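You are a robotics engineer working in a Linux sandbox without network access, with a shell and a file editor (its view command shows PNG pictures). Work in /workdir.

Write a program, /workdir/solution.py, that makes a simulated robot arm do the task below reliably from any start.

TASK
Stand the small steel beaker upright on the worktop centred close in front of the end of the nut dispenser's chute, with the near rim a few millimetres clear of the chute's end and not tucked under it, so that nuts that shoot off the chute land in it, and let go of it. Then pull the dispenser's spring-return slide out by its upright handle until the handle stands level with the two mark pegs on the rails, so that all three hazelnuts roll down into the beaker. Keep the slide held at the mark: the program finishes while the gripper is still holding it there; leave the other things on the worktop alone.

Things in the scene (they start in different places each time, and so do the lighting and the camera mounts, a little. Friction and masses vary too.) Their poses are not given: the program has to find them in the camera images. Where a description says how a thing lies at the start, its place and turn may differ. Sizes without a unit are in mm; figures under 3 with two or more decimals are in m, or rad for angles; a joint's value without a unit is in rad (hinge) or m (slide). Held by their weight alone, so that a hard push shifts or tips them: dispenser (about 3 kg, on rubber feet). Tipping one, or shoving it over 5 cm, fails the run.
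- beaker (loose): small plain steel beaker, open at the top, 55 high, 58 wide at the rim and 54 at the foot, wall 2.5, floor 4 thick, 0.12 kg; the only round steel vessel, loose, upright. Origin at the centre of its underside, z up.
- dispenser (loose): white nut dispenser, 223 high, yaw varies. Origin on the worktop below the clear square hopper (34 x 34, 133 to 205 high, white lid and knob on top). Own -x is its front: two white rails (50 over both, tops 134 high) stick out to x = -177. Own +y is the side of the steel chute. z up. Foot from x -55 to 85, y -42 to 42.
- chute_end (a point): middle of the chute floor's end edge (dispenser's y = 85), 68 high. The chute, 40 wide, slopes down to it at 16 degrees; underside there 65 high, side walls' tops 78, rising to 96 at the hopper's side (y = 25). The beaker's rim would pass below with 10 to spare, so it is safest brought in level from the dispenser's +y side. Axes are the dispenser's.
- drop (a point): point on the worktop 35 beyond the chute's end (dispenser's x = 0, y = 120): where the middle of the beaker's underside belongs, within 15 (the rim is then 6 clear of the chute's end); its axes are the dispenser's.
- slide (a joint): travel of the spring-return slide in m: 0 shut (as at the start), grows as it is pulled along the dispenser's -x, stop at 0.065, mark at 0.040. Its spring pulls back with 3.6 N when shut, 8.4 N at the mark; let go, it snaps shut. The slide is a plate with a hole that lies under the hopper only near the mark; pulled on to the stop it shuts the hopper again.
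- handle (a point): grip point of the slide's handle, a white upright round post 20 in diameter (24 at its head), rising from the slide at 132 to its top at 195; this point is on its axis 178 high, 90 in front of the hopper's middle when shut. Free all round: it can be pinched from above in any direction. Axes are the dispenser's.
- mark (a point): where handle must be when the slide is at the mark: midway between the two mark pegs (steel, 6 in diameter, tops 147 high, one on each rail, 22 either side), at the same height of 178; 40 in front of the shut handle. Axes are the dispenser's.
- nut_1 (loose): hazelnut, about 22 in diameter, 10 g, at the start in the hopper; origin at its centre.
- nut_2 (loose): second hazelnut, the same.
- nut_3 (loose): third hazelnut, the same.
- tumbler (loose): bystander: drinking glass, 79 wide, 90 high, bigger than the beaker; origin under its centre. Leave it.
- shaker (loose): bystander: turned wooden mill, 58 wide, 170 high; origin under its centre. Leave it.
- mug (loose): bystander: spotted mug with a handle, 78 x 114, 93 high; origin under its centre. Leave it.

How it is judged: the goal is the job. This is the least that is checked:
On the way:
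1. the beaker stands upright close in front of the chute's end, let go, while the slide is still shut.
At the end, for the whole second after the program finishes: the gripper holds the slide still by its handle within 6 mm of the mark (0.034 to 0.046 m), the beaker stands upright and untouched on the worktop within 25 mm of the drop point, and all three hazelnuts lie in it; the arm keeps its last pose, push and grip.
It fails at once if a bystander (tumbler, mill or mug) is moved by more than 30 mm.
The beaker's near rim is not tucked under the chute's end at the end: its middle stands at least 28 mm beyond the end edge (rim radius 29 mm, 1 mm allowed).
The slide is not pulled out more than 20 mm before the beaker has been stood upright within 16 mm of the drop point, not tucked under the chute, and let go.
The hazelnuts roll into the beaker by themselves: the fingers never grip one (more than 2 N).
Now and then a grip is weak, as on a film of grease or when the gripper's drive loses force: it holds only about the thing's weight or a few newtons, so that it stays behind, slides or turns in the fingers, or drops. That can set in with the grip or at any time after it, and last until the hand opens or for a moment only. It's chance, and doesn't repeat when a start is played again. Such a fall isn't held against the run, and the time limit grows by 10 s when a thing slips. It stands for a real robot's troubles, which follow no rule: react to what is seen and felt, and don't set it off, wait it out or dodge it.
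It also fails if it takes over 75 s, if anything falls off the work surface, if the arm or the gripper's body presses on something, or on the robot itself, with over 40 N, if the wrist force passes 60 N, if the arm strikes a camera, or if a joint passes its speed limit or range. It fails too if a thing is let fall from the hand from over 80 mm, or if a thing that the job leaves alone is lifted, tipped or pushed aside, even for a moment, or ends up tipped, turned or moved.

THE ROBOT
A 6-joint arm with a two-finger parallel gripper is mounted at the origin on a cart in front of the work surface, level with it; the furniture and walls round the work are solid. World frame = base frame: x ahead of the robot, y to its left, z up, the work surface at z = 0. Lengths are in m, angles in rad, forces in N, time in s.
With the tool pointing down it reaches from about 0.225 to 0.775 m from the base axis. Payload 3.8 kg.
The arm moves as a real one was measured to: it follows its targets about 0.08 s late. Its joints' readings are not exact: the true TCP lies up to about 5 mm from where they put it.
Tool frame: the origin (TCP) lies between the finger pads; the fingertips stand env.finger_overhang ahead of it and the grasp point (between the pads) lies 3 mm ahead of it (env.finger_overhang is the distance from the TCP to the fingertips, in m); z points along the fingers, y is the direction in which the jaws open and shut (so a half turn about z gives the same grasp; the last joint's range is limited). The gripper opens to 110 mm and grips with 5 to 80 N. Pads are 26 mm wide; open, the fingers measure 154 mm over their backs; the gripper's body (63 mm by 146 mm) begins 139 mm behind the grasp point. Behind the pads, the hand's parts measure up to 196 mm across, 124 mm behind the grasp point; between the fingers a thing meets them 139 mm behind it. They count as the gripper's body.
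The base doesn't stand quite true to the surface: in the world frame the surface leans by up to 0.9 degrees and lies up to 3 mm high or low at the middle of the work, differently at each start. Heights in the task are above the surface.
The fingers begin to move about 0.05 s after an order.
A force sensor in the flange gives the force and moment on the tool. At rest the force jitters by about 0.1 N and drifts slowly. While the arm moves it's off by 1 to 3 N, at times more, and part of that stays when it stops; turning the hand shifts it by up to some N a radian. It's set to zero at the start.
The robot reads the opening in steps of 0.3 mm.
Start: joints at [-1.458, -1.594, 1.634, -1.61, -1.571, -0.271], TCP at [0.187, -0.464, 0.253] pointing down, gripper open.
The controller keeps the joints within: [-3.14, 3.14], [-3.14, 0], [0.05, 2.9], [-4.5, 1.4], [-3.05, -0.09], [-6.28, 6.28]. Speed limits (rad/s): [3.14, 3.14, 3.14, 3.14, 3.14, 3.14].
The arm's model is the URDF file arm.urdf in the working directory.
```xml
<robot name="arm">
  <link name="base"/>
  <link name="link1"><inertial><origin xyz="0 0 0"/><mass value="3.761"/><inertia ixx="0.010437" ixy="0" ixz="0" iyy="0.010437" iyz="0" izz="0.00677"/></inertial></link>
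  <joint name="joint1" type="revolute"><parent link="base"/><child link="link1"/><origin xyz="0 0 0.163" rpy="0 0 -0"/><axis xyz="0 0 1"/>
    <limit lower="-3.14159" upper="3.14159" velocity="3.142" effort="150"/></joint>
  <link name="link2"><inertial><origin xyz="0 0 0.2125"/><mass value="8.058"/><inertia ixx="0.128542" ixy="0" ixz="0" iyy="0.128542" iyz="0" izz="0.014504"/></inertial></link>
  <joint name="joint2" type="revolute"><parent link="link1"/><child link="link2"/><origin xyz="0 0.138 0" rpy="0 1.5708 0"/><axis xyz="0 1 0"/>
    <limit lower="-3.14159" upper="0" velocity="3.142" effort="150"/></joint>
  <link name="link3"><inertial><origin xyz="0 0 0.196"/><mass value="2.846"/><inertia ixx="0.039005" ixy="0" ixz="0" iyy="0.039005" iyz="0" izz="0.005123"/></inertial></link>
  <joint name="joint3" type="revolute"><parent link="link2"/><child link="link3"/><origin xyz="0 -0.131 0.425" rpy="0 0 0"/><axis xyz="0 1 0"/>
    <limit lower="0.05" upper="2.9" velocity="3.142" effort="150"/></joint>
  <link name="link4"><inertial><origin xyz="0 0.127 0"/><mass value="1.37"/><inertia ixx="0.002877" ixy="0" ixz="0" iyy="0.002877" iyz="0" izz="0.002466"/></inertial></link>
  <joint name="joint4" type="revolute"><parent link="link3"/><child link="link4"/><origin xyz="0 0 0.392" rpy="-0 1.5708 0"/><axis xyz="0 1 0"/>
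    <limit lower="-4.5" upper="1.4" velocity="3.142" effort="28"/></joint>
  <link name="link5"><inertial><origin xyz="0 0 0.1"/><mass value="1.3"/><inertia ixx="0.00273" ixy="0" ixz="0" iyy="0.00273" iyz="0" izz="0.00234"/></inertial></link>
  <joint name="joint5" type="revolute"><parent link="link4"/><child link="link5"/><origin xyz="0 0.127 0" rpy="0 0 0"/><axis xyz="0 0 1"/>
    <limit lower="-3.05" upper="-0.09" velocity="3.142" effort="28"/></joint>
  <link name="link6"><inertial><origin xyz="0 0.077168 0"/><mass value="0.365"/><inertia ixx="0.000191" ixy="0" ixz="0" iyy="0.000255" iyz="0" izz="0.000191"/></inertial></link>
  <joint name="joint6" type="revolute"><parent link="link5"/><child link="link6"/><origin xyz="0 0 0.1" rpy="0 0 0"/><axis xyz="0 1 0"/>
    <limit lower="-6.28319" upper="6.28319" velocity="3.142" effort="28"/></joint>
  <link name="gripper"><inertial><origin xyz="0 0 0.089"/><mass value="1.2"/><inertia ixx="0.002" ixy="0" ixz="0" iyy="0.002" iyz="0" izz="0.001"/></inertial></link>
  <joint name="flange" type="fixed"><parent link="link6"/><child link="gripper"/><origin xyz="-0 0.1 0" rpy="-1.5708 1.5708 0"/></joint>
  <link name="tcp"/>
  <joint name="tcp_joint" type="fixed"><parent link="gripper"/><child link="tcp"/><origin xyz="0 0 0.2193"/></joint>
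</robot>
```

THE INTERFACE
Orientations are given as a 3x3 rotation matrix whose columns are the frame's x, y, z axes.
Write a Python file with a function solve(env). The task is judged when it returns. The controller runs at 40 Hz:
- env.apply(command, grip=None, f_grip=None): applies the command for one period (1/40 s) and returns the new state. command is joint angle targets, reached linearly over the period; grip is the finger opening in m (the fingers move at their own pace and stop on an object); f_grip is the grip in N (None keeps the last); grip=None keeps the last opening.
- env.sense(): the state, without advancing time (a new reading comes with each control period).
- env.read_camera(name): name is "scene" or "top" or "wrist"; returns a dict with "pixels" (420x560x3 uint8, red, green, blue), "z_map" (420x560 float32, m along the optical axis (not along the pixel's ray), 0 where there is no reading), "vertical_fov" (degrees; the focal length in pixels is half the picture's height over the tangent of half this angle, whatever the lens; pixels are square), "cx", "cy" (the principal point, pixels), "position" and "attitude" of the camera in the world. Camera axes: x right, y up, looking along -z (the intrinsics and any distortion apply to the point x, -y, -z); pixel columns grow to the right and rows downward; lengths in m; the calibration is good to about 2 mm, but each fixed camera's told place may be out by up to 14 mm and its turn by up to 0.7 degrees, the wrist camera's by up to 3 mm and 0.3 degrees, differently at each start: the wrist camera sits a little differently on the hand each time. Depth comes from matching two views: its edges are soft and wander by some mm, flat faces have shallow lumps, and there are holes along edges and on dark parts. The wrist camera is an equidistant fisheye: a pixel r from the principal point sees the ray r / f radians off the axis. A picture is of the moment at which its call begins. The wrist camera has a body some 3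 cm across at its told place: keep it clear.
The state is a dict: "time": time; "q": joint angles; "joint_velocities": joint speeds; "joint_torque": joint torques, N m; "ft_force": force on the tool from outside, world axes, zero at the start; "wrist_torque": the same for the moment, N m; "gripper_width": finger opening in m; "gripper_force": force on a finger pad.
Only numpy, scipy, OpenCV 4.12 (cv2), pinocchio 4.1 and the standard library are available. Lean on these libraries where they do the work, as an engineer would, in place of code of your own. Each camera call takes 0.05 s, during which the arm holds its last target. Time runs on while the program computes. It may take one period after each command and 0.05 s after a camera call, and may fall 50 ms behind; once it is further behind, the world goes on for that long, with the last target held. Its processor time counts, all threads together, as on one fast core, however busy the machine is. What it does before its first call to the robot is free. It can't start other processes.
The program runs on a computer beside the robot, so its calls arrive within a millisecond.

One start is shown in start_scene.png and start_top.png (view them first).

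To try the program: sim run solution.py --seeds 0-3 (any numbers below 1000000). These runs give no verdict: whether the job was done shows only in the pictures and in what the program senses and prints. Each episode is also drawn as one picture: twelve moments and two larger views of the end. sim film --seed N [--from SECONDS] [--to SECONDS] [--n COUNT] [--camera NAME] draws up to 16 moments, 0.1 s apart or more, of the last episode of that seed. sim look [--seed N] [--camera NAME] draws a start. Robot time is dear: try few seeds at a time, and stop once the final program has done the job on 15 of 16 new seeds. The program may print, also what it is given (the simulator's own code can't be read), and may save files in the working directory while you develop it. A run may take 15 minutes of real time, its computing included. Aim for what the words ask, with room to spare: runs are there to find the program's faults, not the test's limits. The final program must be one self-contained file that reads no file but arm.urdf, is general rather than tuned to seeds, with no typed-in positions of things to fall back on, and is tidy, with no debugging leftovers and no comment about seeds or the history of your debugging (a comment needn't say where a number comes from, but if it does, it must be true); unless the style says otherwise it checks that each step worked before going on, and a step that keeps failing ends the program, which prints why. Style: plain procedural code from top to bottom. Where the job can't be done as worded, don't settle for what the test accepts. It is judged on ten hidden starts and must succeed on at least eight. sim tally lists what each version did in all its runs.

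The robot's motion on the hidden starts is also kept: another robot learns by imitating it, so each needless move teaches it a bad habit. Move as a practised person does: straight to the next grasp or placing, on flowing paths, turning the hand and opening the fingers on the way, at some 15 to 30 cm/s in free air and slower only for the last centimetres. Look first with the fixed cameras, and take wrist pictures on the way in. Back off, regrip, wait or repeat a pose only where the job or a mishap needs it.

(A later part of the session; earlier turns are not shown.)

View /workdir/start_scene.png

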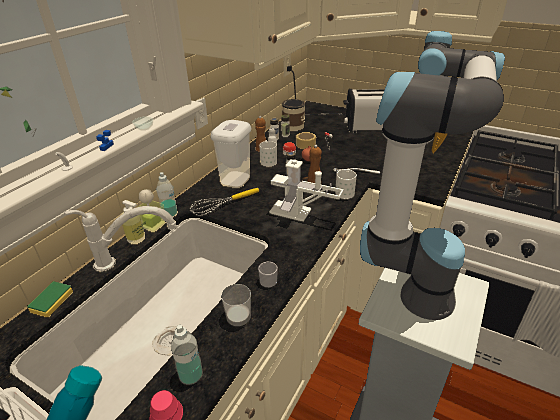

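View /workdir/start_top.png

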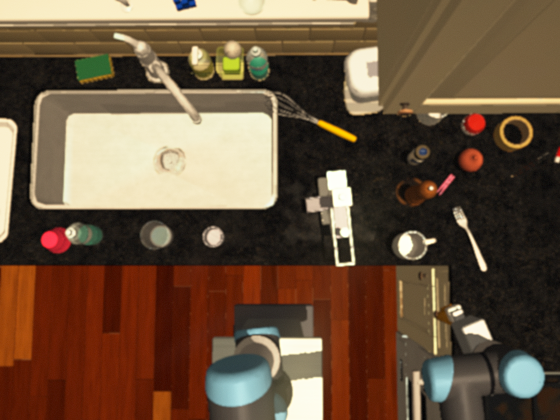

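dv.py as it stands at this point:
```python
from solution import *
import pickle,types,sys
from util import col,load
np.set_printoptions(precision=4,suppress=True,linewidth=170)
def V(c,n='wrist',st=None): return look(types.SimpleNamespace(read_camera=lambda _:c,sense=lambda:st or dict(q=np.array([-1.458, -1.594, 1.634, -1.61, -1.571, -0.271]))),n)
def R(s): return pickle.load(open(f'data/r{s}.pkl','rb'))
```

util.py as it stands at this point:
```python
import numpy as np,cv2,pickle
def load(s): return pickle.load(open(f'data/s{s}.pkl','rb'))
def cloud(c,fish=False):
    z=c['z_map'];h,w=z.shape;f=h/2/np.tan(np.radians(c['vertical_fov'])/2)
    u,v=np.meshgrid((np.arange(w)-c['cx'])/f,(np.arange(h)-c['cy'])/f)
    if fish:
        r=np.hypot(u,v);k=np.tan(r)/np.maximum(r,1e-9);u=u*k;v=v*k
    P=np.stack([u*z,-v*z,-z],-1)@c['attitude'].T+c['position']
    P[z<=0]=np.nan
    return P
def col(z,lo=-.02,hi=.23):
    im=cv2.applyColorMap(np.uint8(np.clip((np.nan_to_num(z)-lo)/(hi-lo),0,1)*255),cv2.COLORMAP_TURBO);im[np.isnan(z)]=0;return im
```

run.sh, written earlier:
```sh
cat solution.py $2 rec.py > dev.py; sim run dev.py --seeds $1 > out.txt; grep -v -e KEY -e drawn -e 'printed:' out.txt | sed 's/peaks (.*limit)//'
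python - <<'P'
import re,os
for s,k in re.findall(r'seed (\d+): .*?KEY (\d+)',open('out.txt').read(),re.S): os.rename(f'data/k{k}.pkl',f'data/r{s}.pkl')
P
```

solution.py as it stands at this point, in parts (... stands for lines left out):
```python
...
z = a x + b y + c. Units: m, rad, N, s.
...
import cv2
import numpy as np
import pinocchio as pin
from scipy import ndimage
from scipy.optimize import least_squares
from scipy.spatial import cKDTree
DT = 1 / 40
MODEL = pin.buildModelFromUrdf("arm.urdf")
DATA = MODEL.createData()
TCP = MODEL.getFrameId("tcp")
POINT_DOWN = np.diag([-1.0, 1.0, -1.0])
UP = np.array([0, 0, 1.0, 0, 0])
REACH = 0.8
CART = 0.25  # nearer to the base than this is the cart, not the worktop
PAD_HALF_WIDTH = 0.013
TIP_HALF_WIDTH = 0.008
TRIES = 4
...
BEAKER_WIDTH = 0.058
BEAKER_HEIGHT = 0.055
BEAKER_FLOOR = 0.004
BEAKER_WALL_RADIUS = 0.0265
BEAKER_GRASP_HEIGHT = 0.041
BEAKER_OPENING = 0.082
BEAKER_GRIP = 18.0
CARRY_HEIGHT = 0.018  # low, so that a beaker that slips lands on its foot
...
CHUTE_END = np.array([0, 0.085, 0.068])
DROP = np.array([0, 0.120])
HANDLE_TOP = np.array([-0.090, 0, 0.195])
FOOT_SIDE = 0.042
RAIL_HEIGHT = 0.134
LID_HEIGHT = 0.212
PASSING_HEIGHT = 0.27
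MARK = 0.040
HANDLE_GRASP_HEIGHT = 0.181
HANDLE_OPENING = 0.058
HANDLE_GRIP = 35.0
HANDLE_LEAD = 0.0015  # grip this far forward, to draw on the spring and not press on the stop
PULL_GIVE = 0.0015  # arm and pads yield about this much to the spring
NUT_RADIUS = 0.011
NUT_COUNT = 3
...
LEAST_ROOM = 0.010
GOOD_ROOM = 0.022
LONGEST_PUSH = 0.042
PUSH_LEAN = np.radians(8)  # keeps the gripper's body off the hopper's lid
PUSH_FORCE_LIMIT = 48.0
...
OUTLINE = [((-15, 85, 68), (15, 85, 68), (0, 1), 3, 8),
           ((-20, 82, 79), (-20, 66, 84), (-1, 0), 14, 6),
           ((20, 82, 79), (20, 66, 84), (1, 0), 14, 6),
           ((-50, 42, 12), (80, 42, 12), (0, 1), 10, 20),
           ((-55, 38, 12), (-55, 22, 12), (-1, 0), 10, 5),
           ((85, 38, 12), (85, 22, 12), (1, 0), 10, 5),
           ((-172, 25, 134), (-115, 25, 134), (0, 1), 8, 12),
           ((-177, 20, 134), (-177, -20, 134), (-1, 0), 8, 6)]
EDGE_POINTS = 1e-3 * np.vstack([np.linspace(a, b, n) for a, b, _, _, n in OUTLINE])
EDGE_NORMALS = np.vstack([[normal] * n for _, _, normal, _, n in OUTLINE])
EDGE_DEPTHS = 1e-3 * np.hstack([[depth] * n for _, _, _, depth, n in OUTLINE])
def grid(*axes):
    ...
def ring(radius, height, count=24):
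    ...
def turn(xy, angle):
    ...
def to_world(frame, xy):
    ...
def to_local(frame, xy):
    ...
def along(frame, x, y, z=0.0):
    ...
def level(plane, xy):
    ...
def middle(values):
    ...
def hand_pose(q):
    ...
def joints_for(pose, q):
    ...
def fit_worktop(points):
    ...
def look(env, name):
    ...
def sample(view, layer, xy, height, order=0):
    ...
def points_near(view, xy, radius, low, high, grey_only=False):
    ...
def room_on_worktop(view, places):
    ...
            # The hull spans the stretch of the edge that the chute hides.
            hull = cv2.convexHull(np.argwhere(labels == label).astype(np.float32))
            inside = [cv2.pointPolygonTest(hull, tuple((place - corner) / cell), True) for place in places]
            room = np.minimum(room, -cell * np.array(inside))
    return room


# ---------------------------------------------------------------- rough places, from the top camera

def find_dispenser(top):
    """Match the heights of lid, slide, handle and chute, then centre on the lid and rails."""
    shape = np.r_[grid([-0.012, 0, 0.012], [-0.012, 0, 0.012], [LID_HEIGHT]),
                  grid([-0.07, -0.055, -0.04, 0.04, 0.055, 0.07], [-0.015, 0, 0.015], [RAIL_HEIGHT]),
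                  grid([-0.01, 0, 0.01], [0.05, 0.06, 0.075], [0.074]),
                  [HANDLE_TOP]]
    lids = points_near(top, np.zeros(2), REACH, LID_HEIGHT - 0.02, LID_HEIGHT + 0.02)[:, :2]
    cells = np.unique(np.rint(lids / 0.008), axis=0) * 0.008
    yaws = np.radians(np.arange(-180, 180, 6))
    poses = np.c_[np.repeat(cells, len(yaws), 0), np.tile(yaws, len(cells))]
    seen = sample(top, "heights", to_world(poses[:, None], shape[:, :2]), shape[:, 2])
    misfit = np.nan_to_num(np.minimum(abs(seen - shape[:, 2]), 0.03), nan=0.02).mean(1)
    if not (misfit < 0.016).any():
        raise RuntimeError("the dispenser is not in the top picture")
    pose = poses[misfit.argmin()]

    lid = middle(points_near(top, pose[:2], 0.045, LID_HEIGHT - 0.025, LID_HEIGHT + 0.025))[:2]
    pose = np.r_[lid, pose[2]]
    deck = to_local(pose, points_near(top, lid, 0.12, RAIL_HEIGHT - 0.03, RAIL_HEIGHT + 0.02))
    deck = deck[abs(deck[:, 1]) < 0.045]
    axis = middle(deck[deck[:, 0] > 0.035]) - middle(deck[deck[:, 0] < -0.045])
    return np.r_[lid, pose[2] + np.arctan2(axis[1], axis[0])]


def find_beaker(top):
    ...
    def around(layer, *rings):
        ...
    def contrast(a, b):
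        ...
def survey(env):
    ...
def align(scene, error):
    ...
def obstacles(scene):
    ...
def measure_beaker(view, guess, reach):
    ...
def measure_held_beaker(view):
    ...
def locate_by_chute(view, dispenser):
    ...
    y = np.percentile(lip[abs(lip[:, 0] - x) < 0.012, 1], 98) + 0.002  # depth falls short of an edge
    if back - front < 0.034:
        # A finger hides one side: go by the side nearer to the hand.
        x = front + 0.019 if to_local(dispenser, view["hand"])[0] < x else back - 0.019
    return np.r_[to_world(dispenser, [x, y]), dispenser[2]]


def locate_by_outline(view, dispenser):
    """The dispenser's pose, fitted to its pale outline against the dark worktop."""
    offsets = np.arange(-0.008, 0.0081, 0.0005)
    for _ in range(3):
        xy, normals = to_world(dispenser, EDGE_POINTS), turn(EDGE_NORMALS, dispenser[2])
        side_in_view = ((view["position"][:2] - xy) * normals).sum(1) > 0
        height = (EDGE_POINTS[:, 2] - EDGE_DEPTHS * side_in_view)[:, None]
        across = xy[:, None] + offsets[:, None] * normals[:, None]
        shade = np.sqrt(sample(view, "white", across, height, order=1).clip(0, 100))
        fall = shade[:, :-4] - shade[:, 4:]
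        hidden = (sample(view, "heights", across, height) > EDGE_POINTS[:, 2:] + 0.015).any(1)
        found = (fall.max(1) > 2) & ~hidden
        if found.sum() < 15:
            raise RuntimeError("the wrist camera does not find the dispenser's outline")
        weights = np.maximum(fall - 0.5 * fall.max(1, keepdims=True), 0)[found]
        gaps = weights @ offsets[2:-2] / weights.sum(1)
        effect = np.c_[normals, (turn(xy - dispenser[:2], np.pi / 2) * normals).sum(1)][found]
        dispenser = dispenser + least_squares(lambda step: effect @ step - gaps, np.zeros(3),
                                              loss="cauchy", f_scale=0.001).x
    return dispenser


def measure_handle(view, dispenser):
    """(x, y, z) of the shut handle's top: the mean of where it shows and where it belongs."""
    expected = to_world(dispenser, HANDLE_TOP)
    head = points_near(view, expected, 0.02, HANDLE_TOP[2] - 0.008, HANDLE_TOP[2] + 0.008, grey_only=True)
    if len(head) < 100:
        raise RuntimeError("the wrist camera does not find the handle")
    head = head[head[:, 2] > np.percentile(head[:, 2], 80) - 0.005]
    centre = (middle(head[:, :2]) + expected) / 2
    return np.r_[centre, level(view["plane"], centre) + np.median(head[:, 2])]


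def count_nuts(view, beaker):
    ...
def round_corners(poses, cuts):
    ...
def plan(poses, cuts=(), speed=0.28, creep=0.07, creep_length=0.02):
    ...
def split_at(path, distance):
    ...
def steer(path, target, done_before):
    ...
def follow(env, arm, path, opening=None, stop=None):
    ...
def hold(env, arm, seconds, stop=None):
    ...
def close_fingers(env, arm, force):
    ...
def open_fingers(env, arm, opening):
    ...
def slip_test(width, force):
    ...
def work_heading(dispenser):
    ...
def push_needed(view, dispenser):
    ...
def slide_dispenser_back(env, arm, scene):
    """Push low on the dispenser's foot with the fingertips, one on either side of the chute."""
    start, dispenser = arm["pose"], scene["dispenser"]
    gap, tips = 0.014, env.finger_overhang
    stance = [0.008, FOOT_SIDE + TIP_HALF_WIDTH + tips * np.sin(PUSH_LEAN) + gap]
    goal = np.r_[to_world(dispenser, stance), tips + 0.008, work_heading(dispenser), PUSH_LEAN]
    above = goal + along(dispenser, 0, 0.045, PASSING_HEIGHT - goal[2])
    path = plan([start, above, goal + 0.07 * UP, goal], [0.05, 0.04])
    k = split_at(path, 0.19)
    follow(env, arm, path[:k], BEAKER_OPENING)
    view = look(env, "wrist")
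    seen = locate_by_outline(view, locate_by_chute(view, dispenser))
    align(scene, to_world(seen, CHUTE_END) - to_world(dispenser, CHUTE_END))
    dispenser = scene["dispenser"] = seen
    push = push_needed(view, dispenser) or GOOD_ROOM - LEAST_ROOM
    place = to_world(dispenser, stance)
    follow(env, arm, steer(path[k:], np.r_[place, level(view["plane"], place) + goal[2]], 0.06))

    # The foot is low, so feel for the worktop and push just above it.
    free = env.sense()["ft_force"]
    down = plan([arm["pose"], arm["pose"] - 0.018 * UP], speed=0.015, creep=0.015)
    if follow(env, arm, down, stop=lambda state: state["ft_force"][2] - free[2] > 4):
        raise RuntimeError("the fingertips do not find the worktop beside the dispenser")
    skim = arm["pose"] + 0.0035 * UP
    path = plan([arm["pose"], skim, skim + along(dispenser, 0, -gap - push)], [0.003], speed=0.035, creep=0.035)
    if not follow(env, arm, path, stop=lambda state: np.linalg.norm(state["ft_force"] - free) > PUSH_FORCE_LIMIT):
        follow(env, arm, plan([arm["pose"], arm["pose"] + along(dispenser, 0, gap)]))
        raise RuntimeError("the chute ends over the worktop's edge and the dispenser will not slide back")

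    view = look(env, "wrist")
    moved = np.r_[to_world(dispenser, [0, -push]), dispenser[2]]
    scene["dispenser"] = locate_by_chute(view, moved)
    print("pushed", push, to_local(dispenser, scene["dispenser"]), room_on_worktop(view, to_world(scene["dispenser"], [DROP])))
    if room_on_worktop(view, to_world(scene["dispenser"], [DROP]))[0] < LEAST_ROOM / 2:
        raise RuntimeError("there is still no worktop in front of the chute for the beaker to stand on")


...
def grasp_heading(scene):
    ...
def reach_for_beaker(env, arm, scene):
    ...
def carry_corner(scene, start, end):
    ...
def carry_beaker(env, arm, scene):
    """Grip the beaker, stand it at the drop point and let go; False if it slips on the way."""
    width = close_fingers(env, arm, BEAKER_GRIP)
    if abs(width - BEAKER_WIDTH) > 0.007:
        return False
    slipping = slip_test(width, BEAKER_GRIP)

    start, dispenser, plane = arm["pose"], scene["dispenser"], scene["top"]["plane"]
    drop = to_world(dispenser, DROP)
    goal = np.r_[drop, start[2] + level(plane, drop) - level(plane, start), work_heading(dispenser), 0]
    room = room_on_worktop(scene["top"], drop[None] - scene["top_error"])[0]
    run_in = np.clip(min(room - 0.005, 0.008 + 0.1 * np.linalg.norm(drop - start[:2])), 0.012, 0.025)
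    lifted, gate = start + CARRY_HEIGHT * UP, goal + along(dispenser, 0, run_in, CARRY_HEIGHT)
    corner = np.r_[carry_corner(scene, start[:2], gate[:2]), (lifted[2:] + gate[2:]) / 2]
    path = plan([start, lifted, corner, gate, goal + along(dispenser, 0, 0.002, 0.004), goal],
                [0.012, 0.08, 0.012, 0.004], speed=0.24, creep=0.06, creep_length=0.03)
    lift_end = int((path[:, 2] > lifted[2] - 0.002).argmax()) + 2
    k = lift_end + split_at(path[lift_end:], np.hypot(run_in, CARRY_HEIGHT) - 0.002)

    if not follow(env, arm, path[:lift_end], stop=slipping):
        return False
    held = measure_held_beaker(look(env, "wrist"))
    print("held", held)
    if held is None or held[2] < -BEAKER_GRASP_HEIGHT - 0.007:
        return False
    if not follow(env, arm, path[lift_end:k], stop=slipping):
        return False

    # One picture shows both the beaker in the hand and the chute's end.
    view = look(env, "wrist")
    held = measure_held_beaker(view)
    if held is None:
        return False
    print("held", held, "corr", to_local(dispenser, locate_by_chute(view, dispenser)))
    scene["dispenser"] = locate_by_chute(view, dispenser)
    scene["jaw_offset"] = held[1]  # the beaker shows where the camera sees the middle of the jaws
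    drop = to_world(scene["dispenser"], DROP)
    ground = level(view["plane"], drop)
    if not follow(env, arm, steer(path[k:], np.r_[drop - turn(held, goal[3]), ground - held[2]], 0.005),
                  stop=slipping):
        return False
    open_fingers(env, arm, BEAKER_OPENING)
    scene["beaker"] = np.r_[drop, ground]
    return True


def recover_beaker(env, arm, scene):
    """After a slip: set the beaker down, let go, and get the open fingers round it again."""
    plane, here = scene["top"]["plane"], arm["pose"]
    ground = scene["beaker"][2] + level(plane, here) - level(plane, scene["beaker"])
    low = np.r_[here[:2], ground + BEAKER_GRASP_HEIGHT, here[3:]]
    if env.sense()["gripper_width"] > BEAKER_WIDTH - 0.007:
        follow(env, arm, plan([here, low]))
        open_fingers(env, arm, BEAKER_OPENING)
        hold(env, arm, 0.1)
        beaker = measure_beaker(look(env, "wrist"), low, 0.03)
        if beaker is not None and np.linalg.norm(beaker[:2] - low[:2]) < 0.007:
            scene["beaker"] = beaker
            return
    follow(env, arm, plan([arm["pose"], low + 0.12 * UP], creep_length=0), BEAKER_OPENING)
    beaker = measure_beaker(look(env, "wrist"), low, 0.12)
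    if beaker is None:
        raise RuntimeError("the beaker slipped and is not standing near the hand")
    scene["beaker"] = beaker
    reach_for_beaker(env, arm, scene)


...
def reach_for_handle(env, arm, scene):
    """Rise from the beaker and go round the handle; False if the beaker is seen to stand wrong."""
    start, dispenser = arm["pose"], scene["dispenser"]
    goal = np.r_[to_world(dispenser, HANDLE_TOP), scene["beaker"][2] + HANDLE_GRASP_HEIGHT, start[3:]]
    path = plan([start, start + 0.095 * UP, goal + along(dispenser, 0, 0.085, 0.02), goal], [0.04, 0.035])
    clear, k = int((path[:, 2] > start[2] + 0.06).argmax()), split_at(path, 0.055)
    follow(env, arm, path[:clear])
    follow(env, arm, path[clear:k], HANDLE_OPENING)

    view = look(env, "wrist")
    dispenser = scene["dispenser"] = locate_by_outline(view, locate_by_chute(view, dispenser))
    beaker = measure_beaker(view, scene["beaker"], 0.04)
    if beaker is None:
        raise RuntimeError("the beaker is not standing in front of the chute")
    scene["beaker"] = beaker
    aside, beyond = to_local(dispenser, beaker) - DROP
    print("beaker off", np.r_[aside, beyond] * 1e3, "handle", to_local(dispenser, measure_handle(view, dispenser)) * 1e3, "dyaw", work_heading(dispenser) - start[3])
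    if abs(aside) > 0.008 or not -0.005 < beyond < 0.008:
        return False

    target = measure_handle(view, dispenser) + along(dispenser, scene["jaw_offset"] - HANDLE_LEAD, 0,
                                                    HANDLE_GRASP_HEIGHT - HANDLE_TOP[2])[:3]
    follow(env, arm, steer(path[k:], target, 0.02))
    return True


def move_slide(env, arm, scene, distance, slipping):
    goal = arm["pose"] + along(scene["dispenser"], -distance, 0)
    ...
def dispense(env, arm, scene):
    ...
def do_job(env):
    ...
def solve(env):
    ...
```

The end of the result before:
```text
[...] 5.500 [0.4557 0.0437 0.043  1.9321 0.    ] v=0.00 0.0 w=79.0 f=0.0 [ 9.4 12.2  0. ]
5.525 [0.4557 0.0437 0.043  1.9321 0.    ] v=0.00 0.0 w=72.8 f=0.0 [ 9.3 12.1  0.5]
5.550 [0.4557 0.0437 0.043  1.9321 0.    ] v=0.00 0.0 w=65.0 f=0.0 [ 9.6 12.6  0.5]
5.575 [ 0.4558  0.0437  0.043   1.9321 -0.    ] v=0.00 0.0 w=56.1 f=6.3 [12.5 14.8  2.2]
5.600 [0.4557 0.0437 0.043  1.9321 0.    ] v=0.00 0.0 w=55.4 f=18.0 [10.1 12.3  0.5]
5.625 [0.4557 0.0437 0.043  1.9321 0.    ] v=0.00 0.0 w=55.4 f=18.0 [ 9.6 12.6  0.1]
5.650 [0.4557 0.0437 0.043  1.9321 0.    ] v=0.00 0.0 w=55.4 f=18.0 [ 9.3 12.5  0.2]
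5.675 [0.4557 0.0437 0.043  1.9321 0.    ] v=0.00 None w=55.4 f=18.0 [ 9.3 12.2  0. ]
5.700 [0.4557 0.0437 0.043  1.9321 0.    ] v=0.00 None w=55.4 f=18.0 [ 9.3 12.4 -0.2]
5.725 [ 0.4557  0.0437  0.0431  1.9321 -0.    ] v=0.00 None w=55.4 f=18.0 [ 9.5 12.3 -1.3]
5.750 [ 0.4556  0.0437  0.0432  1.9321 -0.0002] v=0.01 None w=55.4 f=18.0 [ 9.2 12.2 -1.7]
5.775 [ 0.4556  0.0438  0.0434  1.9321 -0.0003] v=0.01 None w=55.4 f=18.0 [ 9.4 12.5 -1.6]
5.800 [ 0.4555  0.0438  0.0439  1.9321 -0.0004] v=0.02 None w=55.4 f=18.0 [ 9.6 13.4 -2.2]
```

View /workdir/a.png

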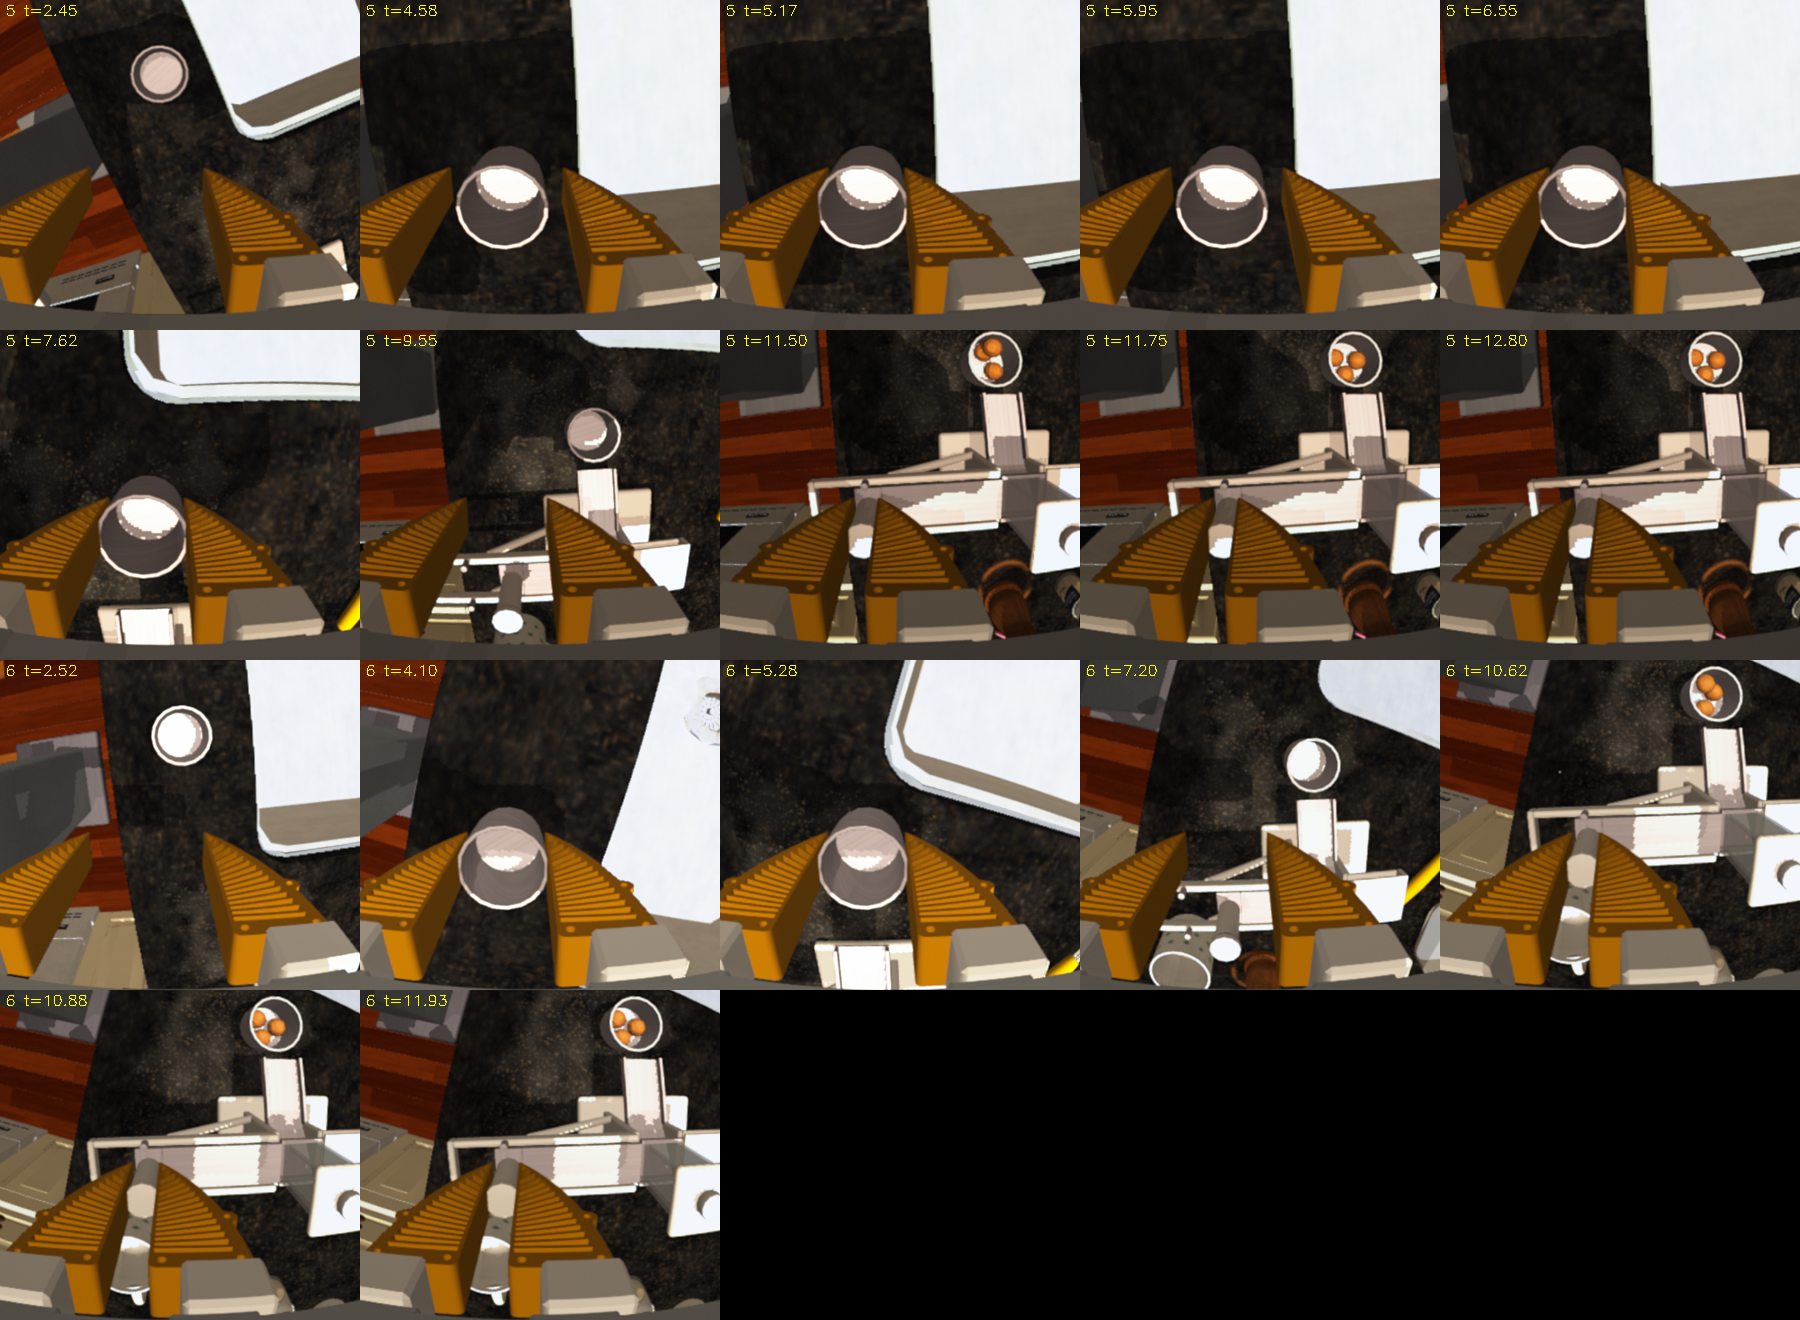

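```bash
cd /workdir; cat > t12.py <<'E'
from dv import *
import io,contextlib
for s in (1,2,3,5,6,7,8,15,35):
    r=R(s);P=r['pics'];top=V(P[0][2],'top');D0=find_dispenser(top);D1=locate_by_outline(top,D0);B=find_beaker(top)
    v=V(P[1][2],st=P[1][1]);b=measure_beaker(v,B,.045);e=b[:2]-B
    v=V(P[-1][2],st=P[-1][1]);D=D0.copy();D[:2]+=e;D=locate_by_outline(v,locate_by_chute(v,D))
    f=lambda X:np.r_[(to_local(D,to_world(X,DROP)+e)-DROP)*1e3,np.degrees(X[2]-D[2])].round(1)
    import solution;solution.NUT_COUNT=4
    print(s,f(D0),f(D1),(e*1e3).round(),end='');count_nuts(v,np.r_[to_world(D,DROP-[.001,0]),0]);print()
for s in range(48):
    d=load(s);o=[]
    for n in('top','top2'):
        top=V(d[n],'top');D0=find_dispenser(top);D=locate_by_outline(top,D0);o+=[*((to_world(D,DROP)-to_world(D0,DROP))*1e3),np.degrees(D[2]-D0[2]),room_on_worktop(top,to_world(D,[DROP]))[0]*1e3]
        o2=D if n=='top' else o2-D
    print(s,np.round(o,1),(o2*[1e3,1e3,57.3]).round(1))
E
python t12.py
```

```text
1 [1.9 1.3 0.5] [-0.8  4.7  0.4] [  9. -19.]   cover 0.84   cover 0.7   cover 0.36   cover 0.01
2 [-0.4 -2.5  0.5] [ 0.9  2.6 -0.1] [-9. -7.]   cover 0.88   cover 0.82   cover 0.44   cover 0.0
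3 [ 1.2 -1.3 -2.1] [-2.8  3.1 -0.4] [ 1. 12.]   cover 0.87   cover 0.71   cover 0.31   cover 0.07
5 [ 6.5 -9.8 -3.8] [ 0.1  0.4 -0.7] [ 2. -0.]   cover 0.88   cover 0.67   cover 0.48   cover 0.0
6 [ 6.4 -1.4 -1.9] [-1.3  1.6  0.2] [5. 3.]   cover 0.87   cover 0.62   cover 0.32   cover 0.07
7 [ 6.6  0.5 -0.5] [3.3 5.7 0. ] [1. 1.]   cover 0.88   cover 0.85   cover 0.47   cover 0.0
8 [-1.9  2.3  0.7] [-0.1  5.8  0. ] [-1.  6.]   cover 0.89   cover 0.68   cover 0.32   cover 0.07
15 [3.8 3.1 0.3] [-1.3  6.4 -0.1] [ 3. -4.]   cover 0.87   cover 0.72   cover 0.43   cover 0.0
35 [ 4.  -1.3 -0.4] [-3.7  2.5  0.3] [ 3. -4.]   cover 0.87   cover 0.8   cover 0.52   cover 0.0
0 [ -4.3   2.6   0.7 -11.1  -0.8   4.    0.5 -11.4] [-0.4 -0.   0. ]
1 [-2.2  1.7  1.2 31.9 -2.1  0.7  1.1 31.5] [-0.2  0.   0.1]
2 [ 3.6  4.2 -1.5 90.  -0.8  3.5  1.1 90. ] [-0.1  0.  -0. ]
3 [-1.   5.1  0.  90.  -3.8  5.   2.3 90. ] [-0. -0. -0.]
4 [-3.2  2.8 -1.5 10.5 -0.   1.9 -1.9 11.8] [-0.   0.1  0. ]
5 [-4.9  7.9  2.  90.  -2.4  9.   1.8 90. ] [ 0.1  0.  -0. ]
6 [-5.5  0.5  1.7 70.2 -7.1 -0.4  2.1 72.3] [-0.  0. -0.]
7 [-4.8  4.   1.  90.  -5.5  5.2  0.9 90. ] [ 0.1 -0.   0. ]
8 [-0.   1.5 -0.9 66.4 -3.5  2.2 -0.  66.4] [-0.1 -0.   0. ]
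9 [-7.2  1.6  0.1 90.  -3.9  1.6 -0.8 90. ] [-0.   0.1  0. ]
10 [ 1.9 -0.5 -0.8 90.  -1.4  2.  -0.7 90. ] [-0.5 -0.2 -0.2]
11 [-1.8  5.6  1.3 90.  -2.4  3.5 -0.1 90. ] [ 5.1 -0.8 -0.1]
12 [-0.1  6.4  0.9 90.   0.2  4.   1.2 90. ] [-0.3  0.1 -0.1]
13 [-0.8  8.2 -0.  90.  -0.8  9.2  0.2 90. ] [-0.3 -0.  -0. ]
14 [-1.1  1.6 -0.1 90.  -0.1 -1.   0.2 90. ] [-0.  0.  0.]
15 [-2.1  5.1  0.2 90.  -1.7  5.  -0.1 90. ] [ 0.1 -0.1  0. ]
16 [-2.4 -0.1 -0.4 90.   2.1 -1.5 -2.  90. ] [-0.  0.  0.]
17 [-7.3  1.6  1.  69.1 -4.6  2.8  1.2 69.1] [ 0. -0. -0.]
18 [-0.   3.7  0.3 90.  -1.   6.6  2.7 90. ] [-0.2  0.   0. ]
19 [ 2.2  5.1 -0.6 90.  -0.7  4.8  0.  90. ] [-0.1  0.1 -0. ]
20 [ 0.6 -0.3  0.5 90.   3.1  1.9  1.  90. ] [-0.2  0.2 -0. ]
21 [ 0.2  0.3 -1.7 72.  -0.7  0.  -0.5 73.4] [ 0.2 -0.1  0. ]
22 [-4.6  3.   0.  90.  -1.9  2.  -0.6 90. ] [-0.1  0.1 -0. ]
23 [-2.  -0.2 -1.4  9.3 -0.2  2.3  0.4  9.5] [-4.5  0.9  0. ]
24 [-2.6  3.8 -0.5 47.4 -0.1  1.8 -1.3 47.4] [0. 0. 0.]
25 [-4.3  1.6 -0.3 90.  -8.4  0.2  2.7 90. ] [ 0.  -0.1 -0. ]
26 [ 2.4  3.6 -0.1 -2.   0.9  5.4  0.2 -0.9] [-0.3 -0.1 -0. ]
27 [-1.4  4.1  0.6 25.6 -2.1  2.6  0.7 27.7] [0.1 0.  0. ]
28 [ 2.4  2.6 -0.4 90.  -1.9  0.2  0.9 90. ] [-0.  0.  0.]
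29 [-0.5 -2.9 -2.3 38.3  1.6 -2.  -2.7 36.8] [ 0. -0. -0.]
30 [ 0.5  2.6  0.4 90.   0.6  0.6 -0.4 90. ] [ 3.6 -1.4  0. ]
31 [-3.4  1.9  0.2 69.7 -4.2  0.   1.  70.3] [0.1 0.2 0. ]
32 [ -4.5  -0.4   1.3 -24.4  -3.3   0.4   0.3 -24. ] [0.2 0.1 0. ]
33 [-7.2  3.6 -0.5 18.3 -3.5  0.9 -1.6 17.7] [ 0.1 -0.1 -0. ]
34 [-7.8  3.7  1.8 90.  -8.   3.7  1.  90. ] [ 0.1 -0.2 -0.1]
35 [-11.1   5.2   1.8  32.  -10.1   1.6   1.2  28. ] [0.1 0.  0. ]
36 [ -3.2   2.4   0.  -13.6  -3.9   4.1   0.4 -17.8] [-0.  0. -0.]
37 [-4.6 -2.7  0.5 90.  -1.1  0.1  0.5 90. ] [-5.9 -0.6 -0. ]
38 [ 4.5  0.  -1.6 90.   1.6 -1.3 -1.  90. ] [0.  0.1 0. ]
39 [ 2.3  2.8 -2.1 25.   1.9  1.2 -1.4 22.8] [-0.  0.  0.]
40 [-7.1  0.5 -0.3 11.3 -0.3 -2.1 -1.6 12. ] [-0.  -0.1 -0. ]
41 [-4.5  3.2 -0.1 90.  -7.8  0.8  1.3 90. ] [-0.   0.1 -0. ]
42 [-8.1  2.9  0.9 16.6 -4.  -0.9  1.  10.7] [-0.2 -0.   0. ]
43 [ 0.2  0.1 -0.1 28.6 -2.  -0.2  0.1 28. ] [-0.  -0.2 -0. ]
44 [-0.5  0.9  0.  29.7 -0.8 -0.5 -1.2 32.8] [4.5 2.9 0.1]
45 [-1.4  1.2  1.6 90.   1.9  2.3  0.  90. ] [0.  0.1 0. ]
46 [ 2.1 -0.5 -2.7 90.   0.3  0.9 -1.9 90. ] [-0.  -0.1 -0. ]
47 [-1.6  4.  -0.8  2.1 -0.9  4.5  0.4  3.8] [-5.2  0.5 -0. ]
```

```bash
cd /workdir; cat > t13.py <<'E'
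from dv import *
for s in(0,5,9):
  for n in('scene','top'):
    v=V(load(s)[n],n);p=v['points'].reshape(-1,3);p=p[(p[:,2]>.3)&(p[:,0]>.55)&(p[:,0]<.85)&(p[:,1]<-.1)&(p[:,1]>-.45)]
    print(s,n,np.percentile(p,[.2,2],axis=0).ravel(),np.percentile(p[:,1],[98,99.8]))
    if n=='scene':
      for z in(.4,.45,.5,.55,.6,.65):
        k=p[(p[:,2]>z)&(p[:,2]<z+.05)]
        if len(k):print('   ',z,len(k),np.percentile(k[:,0],1).round(3),np.percentile(k[:,1],99).round(3))
o=[]
for s in range(48):
    D=find_dispenser(V(load(s)['top'],'top'));o.append([s,*to_world(D,DROP),D[2]])
o=np.array(o);print(o[np.argsort(-o[:,1])][:12])
E
python t13.py
```

```text
0 scene [ 0.6374 -0.4493  0.4936  0.6479 -0.4346  0.5177] [-0.24   -0.2371]
    0.45 20 0.677 -0.302
    0.5 694 0.647 -0.247
    0.55 1280 0.639 -0.239
    0.6 1345 0.649 -0.238
    0.65 1295 0.652 -0.239
0 top [ 0.6616 -0.4487  0.512   0.6704 -0.4395  0.5629] [-0.2391 -0.2366]
5 scene [ 0.6655 -0.4485  0.5011  0.68   -0.437   0.525 ] [-0.2348 -0.2317]
    0.45 8 0.723 -0.302
    0.5 467 0.685 -0.239
    0.55 1054 0.671 -0.233
    0.6 1181 0.67 -0.234
    0.65 1265 0.68 -0.233
5 top [ 0.6558 -0.4493  0.4926  0.6636 -0.4428  0.5418] [-0.2443 -0.2396]
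9 scene [ 0.6538 -0.4484  0.492   0.6628 -0.4358  0.5174] [-0.2238 -0.2205]
    0.4 1 0.829 -0.427
    0.45 21 0.689 -0.259
    0.5 747 0.661 -0.228
    0.55 1170 0.654 -0.226
    0.6 1206 0.666 -0.223
    0.65 1326 0.664 -0.221
9 top [ 0.6743 -0.4486  0.4705  0.6851 -0.4393  0.5537] [-0.2233 -0.2206]
[[19.      0.6664 -0.1041 -0.6023]
 [47.      0.6177 -0.0262 -0.0919]
 [21.      0.6174 -0.0956 -0.5941]
 [23.      0.6165 -0.0497 -0.1648]
 [ 2.      0.6157 -0.1955 -0.3665]
 [36.      0.615  -0.0264 -0.16  ]
 [15.      0.6138 -0.2137 -0.7905]
 [10.      0.6117 -0.2543 -0.6554]
 [33.      0.608  -0.0584  0.1069]
 [12.      0.6069 -0.1478 -0.5589]
 [ 3.      0.6031 -0.2192 -0.4017]
 [40.      0.6018 -0.0625  0.004 ]]
```

```bash
cd /workdir; python - <<'E'
import re
s=open('solution.py').read()
s=re.sub(r'\n *print\("(room|pushed|held|beaker off|short|   cover)".*','',s)
def rep(a,b):
    global s
    assert s.count(a)==1,a
    s=s.replace(a,b)
rep('''    return np.r_[lid, pose[2] + np.arctan2(axis[1], axis[0])]
''','''    pose = locate_by_outline(top, np.r_[lid, pose[2] + np.arctan2(axis[1], axis[0])])
    return np.r_[to_world(pose, [0, -0.003]), pose[2]]  # blur fattens the outline by about a pixel
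''')
rep("then centre on the lid and rails.","centre on lid and rails, then fit the outline.")
# outline fit serves both cameras
a=s.index('def locate_by_outline');b=s.index('def measure_handle');f=s[a:b];s=s[:a]+s[b:]
f=f.replace("the wrist camera does not find the dispenser's outline","the dispenser's outline does not show in the picture")
rep('# ---------------------------------------------------------------- rough places',f+'# ---------------------------------------------------------------- rough places')
rep('0.012, 0.025)','0.012, 0.022)')
rep("if abs(width - BEAKER_WIDTH) > 0.007:","if abs(width - BEAKER_WIDTH) > 0.009:")
a=s.index('    if env.sense()["gripper_width"] > BEAKER_WIDTH - 0.007:');b=s.index('    follow(env, arm, plan([arm["pose"], low + 0.12')
s=s[:a]+'''    free = env.sense()["ft_force"][2]

    def empty(state):
        return state["gripper_width"] < BEAKER_WIDTH - 0.009

    follow(env, arm, plan([here, low], speed=0.05, creep=0.05),
           stop=lambda state: empty(state) or state["ft_force"][2] - free > 6)
    if not empty(env.sense()):
        open_fingers(env, arm, BEAKER_OPENING)
        beaker = measure_beaker(look(env, "wrist"), low, 0.03)
        if beaker is not None and np.linalg.norm(beaker[:2] - low[:2]) < 0.007:
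            scene["beaker"] = beaker
            follow(env, arm, plan([arm["pose"], low]))
            return
'''+s[b:]
rep('''    push = push_needed(view, dispenser) or GOOD_ROOM - LEAST_ROOM
''','''    push = max(push_needed(view, dispenser), GOOD_ROOM - LEAST_ROOM)
''')
rep('''    plane, here = scene["top"]["plane"], arm["pose"]''','''    plane, here = scene["top"]["plane"], arm["pose"]''')
rep('''    target = measure_handle(view, dispenser) + along(dispenser, scene["jaw_offset"] - HANDLE_LEAD, 0,
                                                    HANDLE_GRASP_HEIGHT - HANDLE_TOP[2])[:3]
    follow(env, arm, steer(path[k:], target, 0.02))''','''    aim = along(dispenser, scene["jaw_offset"] - HANDLE_LEAD, 0, HANDLE_GRASP_HEIGHT - HANDLE_TOP[2])
    follow(env, arm, steer(path[k:], measure_handle(view, dispenser) + aim[:3], 0.02))''')
open('solution.py','w').write(s)
E
grep -n 'print(' solution.py
cat > chk.py <<'E'
from dv import *
ims=[]
for s in sys.argv[1:]:
    r=R(s);P=r['pics'];top=V(P[0][2],'top');D=find_dispenser(top);B=find_beaker(top)
    v=V(P[-1][2],st=P[-1][1]);h=v['hand']
    D=np.r_[h[:2]+turn([.13,0],h[3]-np.pi/2),h[3]-np.pi/2]
    try:
        D=locate_by_outline(v,locate_by_chute(v,D))
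        g=dict(v,coloured=v['coloured']);w=points_near(v,to_world(D,DROP),.04,.035,.062,True)[:,:2]
        c=least_squares(lambda c:np.linalg.norm(w-c,axis=1)-.027,to_world(D,DROP),loss='cauchy',f_scale=.001).x
        sp=np.array([np.linalg.norm(hand_pose(a[3]['q'])[:3]-hand_pose(b[3]['q'])[:3])/(b[3]['time']-a[3]['time']) for a,b in zip(r['log'],r['log'][1:])])
        print(s,'beaker',((to_local(D,c)-DROP)*1e3).round(1),'travel~',round(-90-to_local(D,h)[0]*1e3,1),'nuts',count_nuts(v,c),'grip',round(P[-1][1]['gripper_force'],1),'vmax',sp.max().round(2))
    except Exception as e: print(s,'ERR',e)
    im=cv2.resize(v['pixels'][50:300,170:450,::-1],None,fx=1.6,fy=1.6);cv2.putText(im,s,(5,20),0,.8,(0,255,255),2);ims.append(im)
while len(ims)%4: ims.append(ims[0]*0)
cv2.imwrite('a.png',np.vstack([np.hstack(ims[i:i+4]) for i in range(0,len(ims),4)]))
E
cat > inj2.py <<'E'

import types as _ty
_s0=solve;_lc=locate_by_chute;_cn=count_nuts
def solve(env):
    global locate_by_chute,count_nuts,PULL_GIVE
    st=dict(t0=None,mode=None,n=0,c=0)
    def cam(n):
        global PULL_GIVE
        c=env.read_camera(n)
        if st['mode'] is None:
            st['mode']=MODES[int(abs(c['position'][0])*1e7)];print('mode',st['mode'])
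            if st['mode']=='wrong': PULL_GIVE=-.004
        return c
    def locate_by_chute(v,D):
        D=_lc(v,D);st['n']+=1
        return np.r_[to_world(D,[.006,.011]),D[2]] if st['mode']=='wrong' and st['n']==1 else D
    def count_nuts(v,b):
        st['c']+=1
        return 2 if st['mode']=='wrong' and st['c']<9 else _cn(v,b)
    def apply(q,g=None,f=None):
        t=env.sense()['time']
        if f==18. and st['t0'] is None: st['t0']=t
        if st['t0'] is not None:
            a=t-st['t0']
            if st['mode']=='lost' and 1.0<a<1.3: return dict(env.apply(q,.07),gripper_width=st['w'],gripper_force=18.)
            if st['mode']=='lost' and 1.3<=a<1.33: return env.apply(q,0.)
            if st['mode']=='blip' and 1.0<a<1.08: return env.apply(q,.064)
            if st['mode']=='blip' and 1.08<=a<1.11: return env.apply(q,0.)
        s=env.apply(q,g,f);st['w']=s['gripper_width'];return s
    _s0(_ty.SimpleNamespace(apply=apply,read_camera=cam,sense=env.sense,finger_overhang=env.finger_overhang))
E
python - <<'E'
from util import load
m={9:'lost',11:'wrong',8:'blip',17:'none',36:'none',40:'none'}
open('inj2.py','a').write('MODES='+repr({int(abs(load(s)['top']['position'][0])*1e7):v for s,v in m.items()})+'\n')
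E
bash run.sh 8,9,11,17,36,40 inj2.py; python chk.py 8 9 11 17 36 40
```

View /workdir/a.png

```text
713:        print("The chute ends at the worktop's edge: sliding the dispenser back first.")
719:            print("The beaker slipped.")
722:            print("The beaker does not stand at the drop point.")
733:        print("The handle slipped.")
742:        print("Done: the nuts are in the beaker and the slide is held at the mark.")
744:        print(f"Stopped: {trouble}.")
seed 8: stopped at 85.00 s: out of time (85.0 s)
  : {'wrist_N': 3.59, 'joint_speed': 0.31}
    mode blip
    The beaker slipped.
seed 9: ran (15.87 s, 0.07 s of it while the program computed)
  : {'wrist_N': 9.73, 'joint_speed': 0.25}
    mode lost
    The beaker slipped.
    Done: the nuts are in the beaker and the slide is held at the mark.
seed 11: ran (18.26 s, 0.06 s of it while the program computed)
  : {'wrist_N': 11.46, 'joint_speed': 0.32}
    mode wrong
    The beaker does not stand at the drop point.
    Done: the nuts are in the beaker and the slide is held at the mark.
seed 17: ran (12.87 s, 0.07 s of it while the program computed)
  : {'wrist_N': 11.33, 'joint_speed': 0.28}
    mode none
    Done: the nuts are in the beaker and the slide is held at the mark.
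seed 36: ran (16.59 s, 0.07 s of it while the program computed)
  : {'wrist_N': 15.66, 'joint_speed': 0.22}
    mode none
    The chute ends at the worktop's edge: sliding the dispenser back first.
    Done: the nuts are in the beaker and the slide is held at the mark.
seed 40: ran (11.0 s, 0.07 s of it while the program computed)
  : {'wrist_N': 9.79, 'joint_speed': 0.35}
    mode none
    Done: the nuts are in the beaker and the slide is held at the mark.
6 run
8 beaker [-0.1  0. ] travel~ 40.6 nuts 3 grip 35.0 vmax 0.28
Traceback (most recent call last):
  File "/workdir/chk.py", line 4, in <module>
    r=R(s);P=r['pics'];top=V(P[0][2],'top');D=find_dispenser(top);B=find_beaker(top)
  File "/workdir/dv.py", line 6, in R
    def R(s): return pickle.load(open(f'data/r{s}.pkl','rb'))
                                 ~~~~^^^^^^^^^^^^^^^^^^^^^^^
FileNotFoundError: [Errno 2] No such file or directory: 'data/r9.pkl'
```

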